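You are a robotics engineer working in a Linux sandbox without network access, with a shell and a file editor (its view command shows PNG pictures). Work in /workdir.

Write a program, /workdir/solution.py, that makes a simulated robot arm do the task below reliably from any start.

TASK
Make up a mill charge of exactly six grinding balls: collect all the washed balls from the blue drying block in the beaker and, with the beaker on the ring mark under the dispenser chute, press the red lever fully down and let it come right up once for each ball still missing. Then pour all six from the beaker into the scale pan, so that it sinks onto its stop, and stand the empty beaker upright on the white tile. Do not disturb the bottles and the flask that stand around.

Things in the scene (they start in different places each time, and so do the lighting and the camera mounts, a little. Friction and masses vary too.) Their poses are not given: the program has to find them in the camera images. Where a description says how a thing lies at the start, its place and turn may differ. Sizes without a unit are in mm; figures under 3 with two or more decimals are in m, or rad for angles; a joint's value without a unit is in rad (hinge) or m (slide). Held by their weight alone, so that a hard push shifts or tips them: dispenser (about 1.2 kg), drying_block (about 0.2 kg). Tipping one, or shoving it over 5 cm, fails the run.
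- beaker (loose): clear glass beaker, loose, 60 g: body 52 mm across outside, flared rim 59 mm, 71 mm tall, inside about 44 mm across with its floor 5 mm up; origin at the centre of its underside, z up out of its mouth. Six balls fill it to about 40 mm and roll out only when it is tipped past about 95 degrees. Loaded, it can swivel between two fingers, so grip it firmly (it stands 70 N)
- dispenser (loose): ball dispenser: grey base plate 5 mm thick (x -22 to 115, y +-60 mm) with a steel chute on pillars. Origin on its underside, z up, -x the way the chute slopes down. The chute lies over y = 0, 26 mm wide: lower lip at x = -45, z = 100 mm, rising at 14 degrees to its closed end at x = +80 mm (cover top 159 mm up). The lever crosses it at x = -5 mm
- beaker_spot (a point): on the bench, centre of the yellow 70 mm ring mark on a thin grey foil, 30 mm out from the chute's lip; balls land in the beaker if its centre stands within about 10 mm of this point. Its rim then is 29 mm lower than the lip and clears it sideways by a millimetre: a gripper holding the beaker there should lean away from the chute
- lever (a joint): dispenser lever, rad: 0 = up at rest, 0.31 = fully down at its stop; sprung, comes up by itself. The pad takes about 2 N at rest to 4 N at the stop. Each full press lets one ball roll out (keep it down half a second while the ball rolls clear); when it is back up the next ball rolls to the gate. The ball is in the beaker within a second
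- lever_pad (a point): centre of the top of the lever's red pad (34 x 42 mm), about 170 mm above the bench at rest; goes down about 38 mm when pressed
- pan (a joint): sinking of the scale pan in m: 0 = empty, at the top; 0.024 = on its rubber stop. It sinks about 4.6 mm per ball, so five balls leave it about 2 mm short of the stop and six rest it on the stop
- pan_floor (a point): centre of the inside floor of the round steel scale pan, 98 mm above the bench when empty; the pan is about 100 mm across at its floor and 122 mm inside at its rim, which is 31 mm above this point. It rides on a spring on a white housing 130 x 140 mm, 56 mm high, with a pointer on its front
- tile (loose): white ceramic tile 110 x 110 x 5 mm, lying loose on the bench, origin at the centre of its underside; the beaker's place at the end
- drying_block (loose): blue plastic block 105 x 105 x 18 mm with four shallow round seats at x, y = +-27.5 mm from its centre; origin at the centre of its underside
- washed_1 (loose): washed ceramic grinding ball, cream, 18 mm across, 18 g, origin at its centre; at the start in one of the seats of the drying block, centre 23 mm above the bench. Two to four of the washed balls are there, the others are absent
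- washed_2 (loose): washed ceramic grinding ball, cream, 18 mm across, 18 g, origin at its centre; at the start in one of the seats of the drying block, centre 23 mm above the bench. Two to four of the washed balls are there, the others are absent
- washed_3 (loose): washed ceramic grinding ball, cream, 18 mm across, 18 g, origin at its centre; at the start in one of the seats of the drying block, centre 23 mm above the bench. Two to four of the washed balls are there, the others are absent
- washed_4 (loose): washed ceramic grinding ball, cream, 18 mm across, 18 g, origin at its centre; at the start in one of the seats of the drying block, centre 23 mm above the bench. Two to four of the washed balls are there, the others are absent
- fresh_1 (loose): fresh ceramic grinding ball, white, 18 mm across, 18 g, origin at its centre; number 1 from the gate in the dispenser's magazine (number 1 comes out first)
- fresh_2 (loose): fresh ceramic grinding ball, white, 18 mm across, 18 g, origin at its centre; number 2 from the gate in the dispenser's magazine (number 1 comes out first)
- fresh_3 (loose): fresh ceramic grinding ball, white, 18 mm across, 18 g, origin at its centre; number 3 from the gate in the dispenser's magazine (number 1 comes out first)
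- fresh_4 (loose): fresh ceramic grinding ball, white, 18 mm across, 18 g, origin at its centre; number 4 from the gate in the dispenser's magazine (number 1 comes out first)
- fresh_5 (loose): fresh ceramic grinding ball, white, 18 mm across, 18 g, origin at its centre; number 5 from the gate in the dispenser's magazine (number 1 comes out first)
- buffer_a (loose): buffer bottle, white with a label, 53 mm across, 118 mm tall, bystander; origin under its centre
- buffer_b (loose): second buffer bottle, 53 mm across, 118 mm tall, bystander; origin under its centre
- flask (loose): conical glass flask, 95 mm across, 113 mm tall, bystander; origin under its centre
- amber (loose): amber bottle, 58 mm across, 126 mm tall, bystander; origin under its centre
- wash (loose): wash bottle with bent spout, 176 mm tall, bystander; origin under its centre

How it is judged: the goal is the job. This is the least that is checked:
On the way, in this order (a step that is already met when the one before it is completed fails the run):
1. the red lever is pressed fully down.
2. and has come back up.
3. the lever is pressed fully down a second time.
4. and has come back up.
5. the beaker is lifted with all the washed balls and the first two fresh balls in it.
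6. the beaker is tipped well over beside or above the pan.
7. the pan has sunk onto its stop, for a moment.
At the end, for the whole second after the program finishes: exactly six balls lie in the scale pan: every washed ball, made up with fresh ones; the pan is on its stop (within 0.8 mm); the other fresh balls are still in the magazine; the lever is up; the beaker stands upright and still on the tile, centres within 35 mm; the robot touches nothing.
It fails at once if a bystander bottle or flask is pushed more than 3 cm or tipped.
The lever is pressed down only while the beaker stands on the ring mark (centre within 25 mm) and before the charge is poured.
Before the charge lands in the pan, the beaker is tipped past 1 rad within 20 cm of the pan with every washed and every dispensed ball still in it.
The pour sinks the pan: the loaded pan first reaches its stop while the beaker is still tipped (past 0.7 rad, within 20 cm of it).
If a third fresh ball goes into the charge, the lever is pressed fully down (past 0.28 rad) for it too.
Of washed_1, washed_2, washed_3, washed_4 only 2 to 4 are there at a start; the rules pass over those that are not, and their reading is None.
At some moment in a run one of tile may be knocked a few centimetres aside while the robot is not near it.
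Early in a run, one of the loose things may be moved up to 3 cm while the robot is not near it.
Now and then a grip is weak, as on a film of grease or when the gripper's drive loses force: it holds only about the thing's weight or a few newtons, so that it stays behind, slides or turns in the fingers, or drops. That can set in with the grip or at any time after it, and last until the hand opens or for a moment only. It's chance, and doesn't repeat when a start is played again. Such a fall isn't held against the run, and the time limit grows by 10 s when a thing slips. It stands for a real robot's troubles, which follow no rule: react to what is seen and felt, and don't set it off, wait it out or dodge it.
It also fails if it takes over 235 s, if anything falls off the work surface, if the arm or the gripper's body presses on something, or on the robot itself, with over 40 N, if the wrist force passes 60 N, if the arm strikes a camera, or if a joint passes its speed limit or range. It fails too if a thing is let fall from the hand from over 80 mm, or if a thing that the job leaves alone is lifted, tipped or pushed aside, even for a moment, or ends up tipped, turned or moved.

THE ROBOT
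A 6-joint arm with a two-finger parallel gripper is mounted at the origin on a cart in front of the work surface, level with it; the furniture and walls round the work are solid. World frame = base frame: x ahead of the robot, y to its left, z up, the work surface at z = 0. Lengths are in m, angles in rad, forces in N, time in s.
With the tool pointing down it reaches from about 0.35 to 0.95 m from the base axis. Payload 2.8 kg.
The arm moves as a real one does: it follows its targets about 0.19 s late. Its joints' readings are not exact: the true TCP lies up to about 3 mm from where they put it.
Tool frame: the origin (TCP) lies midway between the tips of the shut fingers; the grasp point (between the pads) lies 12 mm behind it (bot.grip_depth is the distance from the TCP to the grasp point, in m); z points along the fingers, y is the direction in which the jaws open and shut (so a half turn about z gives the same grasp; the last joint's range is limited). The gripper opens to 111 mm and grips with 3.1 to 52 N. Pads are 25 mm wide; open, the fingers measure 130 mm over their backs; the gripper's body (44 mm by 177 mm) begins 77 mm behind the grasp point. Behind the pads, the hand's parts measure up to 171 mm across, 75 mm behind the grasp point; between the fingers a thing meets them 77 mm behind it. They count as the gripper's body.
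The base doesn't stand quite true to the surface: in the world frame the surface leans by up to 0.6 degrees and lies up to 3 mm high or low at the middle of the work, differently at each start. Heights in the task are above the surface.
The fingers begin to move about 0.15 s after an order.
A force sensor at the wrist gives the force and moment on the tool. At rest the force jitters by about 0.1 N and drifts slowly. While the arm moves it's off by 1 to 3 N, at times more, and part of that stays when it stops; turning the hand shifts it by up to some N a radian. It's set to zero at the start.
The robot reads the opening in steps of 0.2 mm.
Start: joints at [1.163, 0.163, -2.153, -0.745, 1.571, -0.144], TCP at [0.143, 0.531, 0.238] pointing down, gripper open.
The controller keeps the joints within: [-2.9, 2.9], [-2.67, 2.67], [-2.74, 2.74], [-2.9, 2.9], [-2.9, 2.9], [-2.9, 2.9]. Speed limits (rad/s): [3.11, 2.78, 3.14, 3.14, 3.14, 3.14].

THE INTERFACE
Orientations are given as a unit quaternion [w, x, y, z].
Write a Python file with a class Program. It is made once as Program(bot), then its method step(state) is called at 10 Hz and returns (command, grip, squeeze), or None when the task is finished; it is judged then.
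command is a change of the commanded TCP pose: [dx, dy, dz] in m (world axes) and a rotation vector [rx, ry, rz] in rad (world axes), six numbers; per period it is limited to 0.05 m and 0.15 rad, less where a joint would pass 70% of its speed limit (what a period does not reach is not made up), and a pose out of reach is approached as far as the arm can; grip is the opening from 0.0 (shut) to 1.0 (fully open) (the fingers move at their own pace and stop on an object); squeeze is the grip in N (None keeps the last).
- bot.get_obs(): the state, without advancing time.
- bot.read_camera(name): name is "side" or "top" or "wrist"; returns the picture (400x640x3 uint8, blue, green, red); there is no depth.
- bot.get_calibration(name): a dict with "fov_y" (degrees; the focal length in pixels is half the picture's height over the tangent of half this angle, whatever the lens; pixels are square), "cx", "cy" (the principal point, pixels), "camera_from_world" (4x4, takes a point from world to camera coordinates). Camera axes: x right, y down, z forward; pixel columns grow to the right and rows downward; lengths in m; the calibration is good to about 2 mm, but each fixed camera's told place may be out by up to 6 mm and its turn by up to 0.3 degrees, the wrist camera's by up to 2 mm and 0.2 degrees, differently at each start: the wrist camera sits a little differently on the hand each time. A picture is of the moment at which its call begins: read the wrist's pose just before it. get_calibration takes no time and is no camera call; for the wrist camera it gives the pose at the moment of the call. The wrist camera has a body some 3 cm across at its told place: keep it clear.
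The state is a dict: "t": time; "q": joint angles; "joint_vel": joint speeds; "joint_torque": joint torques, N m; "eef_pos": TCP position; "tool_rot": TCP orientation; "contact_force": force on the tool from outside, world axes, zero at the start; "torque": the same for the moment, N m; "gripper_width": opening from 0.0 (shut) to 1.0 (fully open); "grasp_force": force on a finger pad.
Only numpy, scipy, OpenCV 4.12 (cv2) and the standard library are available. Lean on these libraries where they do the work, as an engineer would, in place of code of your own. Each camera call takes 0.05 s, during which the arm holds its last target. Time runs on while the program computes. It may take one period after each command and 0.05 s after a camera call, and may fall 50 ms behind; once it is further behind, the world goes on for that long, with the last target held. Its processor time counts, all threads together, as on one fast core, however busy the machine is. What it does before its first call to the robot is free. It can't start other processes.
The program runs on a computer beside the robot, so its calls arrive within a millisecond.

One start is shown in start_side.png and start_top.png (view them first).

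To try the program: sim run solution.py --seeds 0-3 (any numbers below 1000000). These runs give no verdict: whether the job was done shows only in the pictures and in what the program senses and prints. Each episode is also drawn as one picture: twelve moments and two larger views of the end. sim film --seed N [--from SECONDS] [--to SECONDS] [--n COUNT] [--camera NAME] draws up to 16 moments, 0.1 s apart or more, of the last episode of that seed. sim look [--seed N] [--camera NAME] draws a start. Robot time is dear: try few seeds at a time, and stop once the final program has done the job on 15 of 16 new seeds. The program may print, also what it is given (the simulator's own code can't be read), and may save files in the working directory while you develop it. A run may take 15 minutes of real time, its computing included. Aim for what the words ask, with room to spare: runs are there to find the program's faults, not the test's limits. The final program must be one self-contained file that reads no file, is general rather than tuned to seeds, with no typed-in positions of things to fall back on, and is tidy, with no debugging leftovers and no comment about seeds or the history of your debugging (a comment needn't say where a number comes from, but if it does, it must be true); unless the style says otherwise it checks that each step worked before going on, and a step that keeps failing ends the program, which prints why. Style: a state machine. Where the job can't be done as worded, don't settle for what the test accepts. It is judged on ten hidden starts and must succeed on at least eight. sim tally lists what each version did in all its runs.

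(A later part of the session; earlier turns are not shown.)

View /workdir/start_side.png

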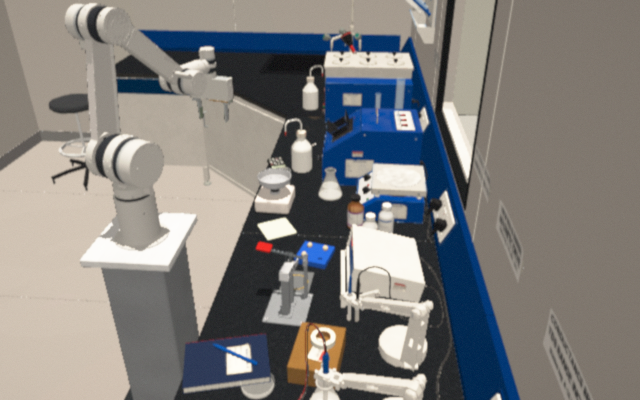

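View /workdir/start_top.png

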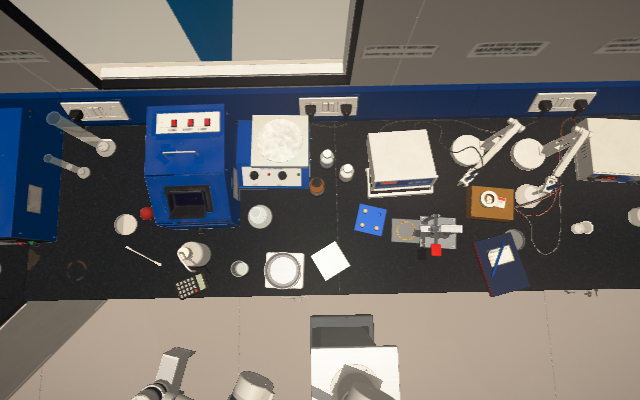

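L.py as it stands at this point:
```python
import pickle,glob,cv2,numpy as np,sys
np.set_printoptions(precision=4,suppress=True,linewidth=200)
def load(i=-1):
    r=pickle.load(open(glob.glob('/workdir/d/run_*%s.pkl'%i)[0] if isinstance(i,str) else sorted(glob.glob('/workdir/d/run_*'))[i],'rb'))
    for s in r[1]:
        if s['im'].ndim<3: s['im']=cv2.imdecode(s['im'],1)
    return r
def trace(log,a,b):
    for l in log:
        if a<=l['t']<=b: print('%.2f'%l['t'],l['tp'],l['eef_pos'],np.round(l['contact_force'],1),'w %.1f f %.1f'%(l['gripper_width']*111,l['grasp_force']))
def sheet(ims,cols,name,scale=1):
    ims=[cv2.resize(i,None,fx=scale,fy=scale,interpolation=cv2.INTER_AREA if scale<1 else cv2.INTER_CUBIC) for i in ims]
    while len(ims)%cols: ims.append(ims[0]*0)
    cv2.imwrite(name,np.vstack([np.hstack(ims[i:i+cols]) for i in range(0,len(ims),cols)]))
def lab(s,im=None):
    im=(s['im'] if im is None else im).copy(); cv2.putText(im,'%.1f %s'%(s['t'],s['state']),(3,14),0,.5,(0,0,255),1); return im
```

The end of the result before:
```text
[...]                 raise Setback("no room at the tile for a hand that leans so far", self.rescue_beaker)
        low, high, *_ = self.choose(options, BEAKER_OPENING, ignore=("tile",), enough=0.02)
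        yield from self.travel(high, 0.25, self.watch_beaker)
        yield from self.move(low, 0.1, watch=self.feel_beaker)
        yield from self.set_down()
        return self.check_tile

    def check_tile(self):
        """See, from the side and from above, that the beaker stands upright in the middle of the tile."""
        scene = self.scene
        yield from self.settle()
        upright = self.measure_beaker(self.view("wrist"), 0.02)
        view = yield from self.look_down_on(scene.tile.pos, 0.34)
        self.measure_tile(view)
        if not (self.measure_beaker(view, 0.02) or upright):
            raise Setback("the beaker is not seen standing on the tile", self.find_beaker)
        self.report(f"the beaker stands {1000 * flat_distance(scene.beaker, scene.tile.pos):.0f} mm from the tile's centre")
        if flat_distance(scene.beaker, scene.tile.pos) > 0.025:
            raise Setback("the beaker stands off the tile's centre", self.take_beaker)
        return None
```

```bash
cd /workdir && cat > ev_hold.py <<'E'
import sys; from L import *; from full import *
from scipy.spatial.transform import Rotation
def handcal(s):
    tool=np.eye(4); tool[:3,:3]=Rotation.from_quat(s['obs']['tool_rot'],scalar_first=True).as_matrix(); tool[:3,3]=s['obs']['eef_pos']
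    return dict(s['cal'],camera_from_world=np.array(s['cal']['camera_from_world'])@tool)
def frames(i):
    log,shots,msgs=load(i)
    cal=None
    for s in shots:
        if s['cam']=='wrist' and cal is None: cal=handcal(s)
    return cal,[s for s in shots if s['cam']=='wrist' and s['hold']],msgs
if __name__=='__main__':
  for i in sys.argv[1:]:
    cal,fr,msgs=frames(i)
    print('==',i,len(fr))
    for s in fr:
        hb=HeldBeaker(View(cal,s['im'])); h=Hold(*s['hold'])
        def parts(h):
            m=hb.match_at(h); g=hb.grey; hb.grey=g*0; r=hb.match_at(h); hb.grey=g; return r,m-r
        n,_=hb.near(h); a,_=hb.anywhere(h)
        def ah(h):
            d=GRASP-h.base; ax=Pose(TCP,0.,h.lean).axes; return (ax@d)[[0,2]]*1000
        if h.differs(a) or h.differs(n) or parts(n)[0]<15:
            print('%.1f %-14s f%2.0f'%(s['t'],s['state'],s['obs']['grasp_force']),'lean %.2f'%h.lean,'at %.0f %.0f'%parts(h),'| near %.0f %.0f'%parts(n),'%.2f'%n.lean,ah(n).round(0),'| any %.0f %.0f'%parts(a),'%.2f'%a.lean,ah(a).round(0),'rim shift %.1f'%(1000*np.linalg.norm(a.point(0,RIM_LINE_Z)-h.point(0,RIM_LINE_Z))))
E
python ev_hold.py 3977 3846 1256 3803 5341 8827 4086 0376 | cut -c1-170; nproc
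```

```text
== 3977 94
110.9 pour           f50 lean 0.84 at 14 1 | near 23 2 0.85 [ 1. 46.] | any 19 11 0.13 [-11.  42.] rim shift 9.7
111.6 pour           f50 lean 0.84 at 16 2 | near 24 2 0.85 [ 1. 45.] | any 17 9 0.10 [-11.  48.] rim shift 6.7
112.2 pour           f50 lean 0.84 at 16 2 | near 22 3 0.88 [ 2. 44.] | any 15 10 0.66 [ 3. 36.] rim shift 10.5
112.9 pour           f50 lean 0.84 at 16 2 | near 22 3 0.88 [ 2. 44.] | any 15 10 0.66 [ 4. 36.] rim shift 10.7
116.0 rescue_beaker  f50 lean 0.08 at 20 5 | near 21 7 0.07 [-7. 64.] | any 29 10 0.71 [-4. 49.] rim shift 13.0
136.8 pour           f47 lean 0.73 at 18 3 | near 27 6 0.67 [-1. 45.] | any 22 8 0.11 [-10.  45.] rim shift 5.1
137.4 pour           f47 lean 0.73 at 14 0 | near 23 -0 0.73 [ 0. 46.] | any 18 9 0.11 [-10.  46.] rim shift 5.1
139.9 rescue_beaker  f47 lean 0.11 at 22 3 | near 29 5 0.14 [-10.  49.] | any 34 12 0.73 [-0. 45.] rim shift 4.7
142.2 rescue_beaker  f47 lean 0.14 at 30 4 | near 30 4 0.14 [-10.  50.] | any 36 14 0.73 [-0. 45.] rim shift 3.3
159.1 pour           f48 lean 0.73 at 10 6 | near 29 6 0.68 [ 2. 45.] | any 23 7 0.13 [-9. 44.] rim shift 6.7
159.8 pour           f48 lean 0.73 at 7 -0 | near 23 -0 0.74 [ 3. 44.] | any 18 9 -0.17 [13. 69.] rim shift 36.7
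162.3 rescue_beaker  f48 lean 0.11 at 22 3 | near 28 6 0.13 [-9. 46.] | any 34 13 0.73 [ 2. 44.] rim shift 4.2
164.5 rescue_beaker  f48 lean 0.14 at 29 4 | near 29 5 0.13 [-10.  47.] | any 35 14 0.73 [ 2. 44.] rim shift 3.0
180.4 pour           f45 lean 0.73 at 15 7 | near 32 5 0.75 [ 2. 44.] | any 26 9 0.10 [-10.  45.] rim shift 5.4
181.1 pour           f45 lean 0.73 at 10 -0 | near 25 1 0.78 [ 3. 43.] | any 21 9 0.14 [-9. 44.] rim shift 5.9
183.5 rescue_beaker  f45 lean 0.11 at 25 6 | near 29 6 0.13 [-10.  47.] | any 34 13 0.73 [ 1. 44.] rim shift 5.3
185.6 rescue_beaker  f45 lean 0.11 at 25 5 | near 29 5 0.10 [-10.  47.] | any 36 14 0.73 [ 1. 44.] rim shift 5.3
200.7 pour           f47 lean 0.73 at 24 4 | near 30 6 0.79 [ 2. 43.] | any 25 9 0.12 [-10.  49.] rim shift 4.5
201.4 pour           f47 lean 0.73 at 16 -0 | near 23 -1 0.78 [ 1. 44.] | any 17 10 -0.19 [13. 72.] rim shift 38.1
== 3846 108
107.0 pour           f48 lean 0.84 at 28 7 | near 35 8 0.87 [ 0. 45.] | any 28 11 0.38 [-6. 49.] rim shift 6.2
112.2 pour           f50 lean 0.84 at 14 4 | near 24 5 0.79 [-1. 48.] | any 20 11 0.15 [-12.  53.] rim shift 6.4
113.5 pour           f50 lean 0.84 at 14 2 | near 24 3 0.79 [-1. 48.] | any 19 13 0.16 [-11.  53.] rim shift 7.1
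116.7 rescue_beaker  f50 lean 0.15 at 21 -1 | near 21 0 0.13 [-14.  49.] | any 29 14 0.84 [-0. 46.] rim shift 4.4
136.8 pour           f50 lean 0.84 at 30 5 | near 33 5 0.85 [ 0. 44.] | any 24 10 0.10 [-12.  49.] rim shift 5.1
137.5 pour           f50 lean 0.84 at 27 1 | near 31 2 0.85 [ 1. 44.] | any 22 9 0.09 [-12.  50.] rim shift 5.5
138.1 pour           f50 lean 0.84 at 26 3 | near 30 3 0.84 [ 0. 44.] | any 22 11 0.08 [-13.  42.] rim shift 9.3
138.8 pour           f50 lean 0.84 at 20 3 | near 21 4 0.93 [ 4. 43.] | any 18 10 0.10 [-11.  47.] rim shift 6.3
139.4 pour           f50 lean 0.84 at 20 2 | near 22 5 0.93 [ 4. 42.] | any 18 11 0.10 [-12.  48.] rim shift 5.3
140.1 pour           f50 lean 0.84 at 20 2 | near 22 5 0.92 [ 4. 43.] | any 21 11 0.08 [-13.  43.] rim shift 9.2
143.3 rescue_beaker  f50 lean 0.13 at 22 -0 | near 23 -0 0.11 [-12.  54.] | any 29 15 0.84 [-0. 44.] rim shift 4.9
165.7 pour           f49 lean 0.84 at 15 3 | near 23 3 0.92 [ 4. 44.] | any 18 11 0.11 [-11.  48.] rim shift 6.7
166.3 pour           f49 lean 0.84 at 15 1 | near 21 6 0.95 [ 5. 43.] | any 20 11 0.10 [-11.  44.] rim shift 8.3
169.4 rescue_beaker  f49 lean 0.10 at 18 1 | near 20 3 0.05 [-13.  44.] | any 29 14 0.88 [ 2. 44.] rim shift 8.0
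191.9 pour           f50 lean 0.84 at 15 3 | near 23 3 0.92 [ 3. 44.] | any 18 11 0.11 [-11.  47.] rim shift 6.9
192.6 pour           f50 lean 0.84 at 15 1 | near 21 6 0.95 [ 5. 43.] | any 19 11 0.10 [-11.  45.] rim shift 7.8
195.7 rescue_beaker  f50 lean 0.10 at 18 1 | near 21 3 0.04 [-13.  48.] | any 30 14 0.88 [ 1. 44.] rim shift 7.8
216.9 pour           f49 lean 0.84 at 19 1 | near 31 2 0.86 [ 1. 44.] | any 27 9 0.66 [-4. 51.] rim shift 7.4
218.2 pour           f49 lean 0.84 at 15 3 | near 23 3 0.92 [ 4. 44.] | any 18 11 0.11 [-11.  47.] rim shift 7.0
218.8 pour           f49 lean 0.84 at 15 1 | near 21 6 0.95 [ 5. 43.] | any 20 11 0.10 [-11.  44.] rim shift 8.5
== 1256 50
108.5 pour           f47 lean 0.84 at 19 7 | near 34 6 0.89 [ 2. 44.] | any 32 10 0.68 [-4. 50.] rim shift 7.2
111.7 pour           f47 lean 0.84 at 9 3 | near 13 8 0.78 [ 1. 40.] | any 18 13 0.21 [-10.  52.] rim shift 6.2
114.7 rescue_beaker  f50 lean 0.17 at 23 2 | near 24 4 0.12 [-10.  54.] | any 33 13 0.84 [-0. 46.] rim shift 3.1
134.7 pour           f51 lean 0.73 at 17 2 | near 27 5 0.74 [-2. 44.] | any 23 12 0.09 [-12.  52.] rim shift 4.6
135.3 pour           f51 lean 0.73 at 16 2 | near 21 5 0.71 [-1. 43.] | any 22 11 0.08 [-10.  56.] rim shift 9.4
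136.0 pour           f51 lean 0.73 at 17 3 | near 26 3 0.74 [-2. 46.] | any 22 10 0.09 [-11.  54.] rim shift 7.4
136.6 pour           f51 lean 0.73 at 18 3 | near 26 5 0.74 [-2. 46.] | any 23 10 0.06 [-12.  53.] rim shift 6.1
139.6 rescue_beaker  f51 lean 0.07 at 24 6 | near 26 7 0.09 [-13.  52.] | any 34 12 0.78 [-1. 44.] rim shift 6.0
143.0 rescue_beaker  f51 lean 0.07 at 25 5 | near 27 5 0.09 [-13.  52.] | any 35 13 0.78 [-2. 44.] rim shift 5.7
== 3803 55
121.4 pour           f49 lean 0.73 at 18 6 | near 30 12 0.73 [-6. 54.] | any 30 12 0.74 [-6. 54.] rim shift 12.3
== 5341 24
127.2 rescue_beaker  f 3 lean 0.84 at 17 0 | near 21 0 0.84 [-1. 39.] | any 26 7 -0.01 [-17.  53.] rim shift 2.5
== 8827 52
140.5 pour           f49 lean 0.84 at 13 5 | near 26 5 0.83 [ 0. 46.] | any 13 10 -1.00 [13. 42.] rim shift 50.6
141.2 pour           f49 lean 0.84 at 11 3 | near 25 7 0.88 [ 2. 45.] | any 18 8 0.11 [-8. 66.] rim shift 18.7
141.8 pour           f50 lean 0.84 at 13 3 | near 25 3 0.79 [-1. 48.] | any 22 2 -0.98 [-0. 44.] rim shift 39.1
142.4 pour           f50 lean 0.84 at 11 4 | near 23 5 0.78 [-1. 47.] | any 20 6 0.66 [-4. 51.] rim shift 8.1
144.4 pour           f50 lean 0.84 at 13 3 | near 24 4 0.78 [-1. 48.] | any 17 6 0.10 [-11.  45.] rim shift 7.3
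145.1 pour           f50 lean 0.84 at 16 5 | near 29 6 0.79 [-1. 47.] | any 20 7 0.11 [-10.  48.] rim shift 6.6
== 4086 46
132.6 pour           f49 lean 0.84 at 14 5 | near 22 5 0.85 [ 1. 44.] | any 21 9 -0.96 [ 7. 38.] rim shift 48.4
== 0376 46
119.0 pour           f50 lean 0.84 at 23 4 | near 25 4 0.84 [ 0. 44.] | any 23 9 -0.93 [ 2. 36.] rim shift 46.3
120.3 pour           f50 lean 0.84 at 24 3 | near 26 3 0.85 [ 0. 44.] | any 19 10 0.12 [-11.  48.] rim shift 6.0
121.0 pour           f50 lean 0.84 at 24 3 | near 26 3 0.85 [ 0. 44.] | any 19 10 0.12 [-11.  48.] rim shift 6.2
122.3 pour           f50 lean 0.84 at 27 1 | near 31 1 0.83 [-0. 44.] | any 21 8 0.10 [-12.  49.] rim shift 5.2
4
```

```bash
cd /workdir && cat > t1.py <<'E'
from ev_hold import *
ims=[]
for i,a,b in (('5341',124,135),('3803',120,127)):
    cal,fr,msgs=frames(i)
    print([m for m in msgs if a-3<m[0]<b+3])
    for s in fr:
        if a<s['t']<b:
            im=lab(s); ims.append(im[:, 100:560])
print(len(ims)); sheet(ims[:16],4,'t.png',0.8)
E
python t1.py
```

View /workdir/t.png

```text
[(121.175, 'pour'), (121.175, 'room 61 yaw -1.57 lean 0.84'), (127.025, 'setback: the grip on the beaker is weak'), (127.025, 'check_grip'), (127.225, 'rescue_beaker'), (127.225, 'hold Hold(base=array([-0.0283, -0.0009,  0.0147]), lean=np.float64(0.83103043650482)) 21 / Hold(base=array([ 0.0313, -0.0019,  0.04  ]), lean=np.float64(-0.29478627686789544)) 31'), (127.225, 'rescue [0.5539 0.23   0.1329] tilt -0.17 w 0.0508 f 3'), (132.275, 'down [0.5226 0.3129 0.0025] [0.5201 0.3391 0.043 ]'), (133.575, 'take_beaker'), (135.025, 'beaker [0.5266 0.3588 0.0681] 0.97'), (135.025, 'the tile has moved'), (135.025, 'grasp room -43 yaw -1.57'), (135.025, 'grasp room -35 yaw -1.57'), (135.025, 'setback: no room to grasp the beaker'), (135.025, 'take_beaker'), (136.3333, 'beaker [0.5263 0.3586 0.0693] 1.00'), (136.3333, 'grasp room -42 yaw -1.31'), (136.3333, 'grasp room -34 yaw -1.31'), (136.3333, 'setback: no room to grasp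 the beaker'), (136.3333, 'take_beaker'), (137.0417, 'beaker [0.5263 0.3586 0.0693] 1.00'), (137.0417, 'grasp room -42 yaw -1.31'), (137.0417, 'grasp room -34 yaw -1.31'), (137.0417, 'setback: no room to grasp the beaker'), (137.0417, 'take_beaker'), (137.65, 'beaker [0.5263 0.3586 0.0694] 1.00'), (137.65, 'grasp room -42 yaw -1.31'), (137.65, 'grasp room -34 yaw -1.31'), (137.65, 'giving up after 4 tries: no room to grasp the beaker')]
[(117.375, 'width 0.0504 f 46'), (119.425, 'pour'), (119.425, 'room 45 yaw 1.57 lean 0.73'), (121.375, 'hold 24 [-0.0322 -0.0007  0.0317] 0.75 42 / [-0.0319 -0.0007  0.0319] 0.74 42'), (121.375, 'setback: the beaker has moved in the fingers'), (121.375, 'rescue_beaker'), (121.725, 'rescue [ 0.4298 -0.1329  0.1559] tilt 0.73 w 0.0502 f 49'), (123.475, 'rescue [ 0.4189 -0.1539  0.1584] tilt 0.00 w 0.0502 f 49'), (124.925, 'rescue [ 0.538 -0.184  0.045] tilt 0.00 w 0.0502 f 49'), (129.075, 'down [ 0.5385 -0.1837 -0.0044] [ 0.5369 -0.1852  0.0389]')]
11
```

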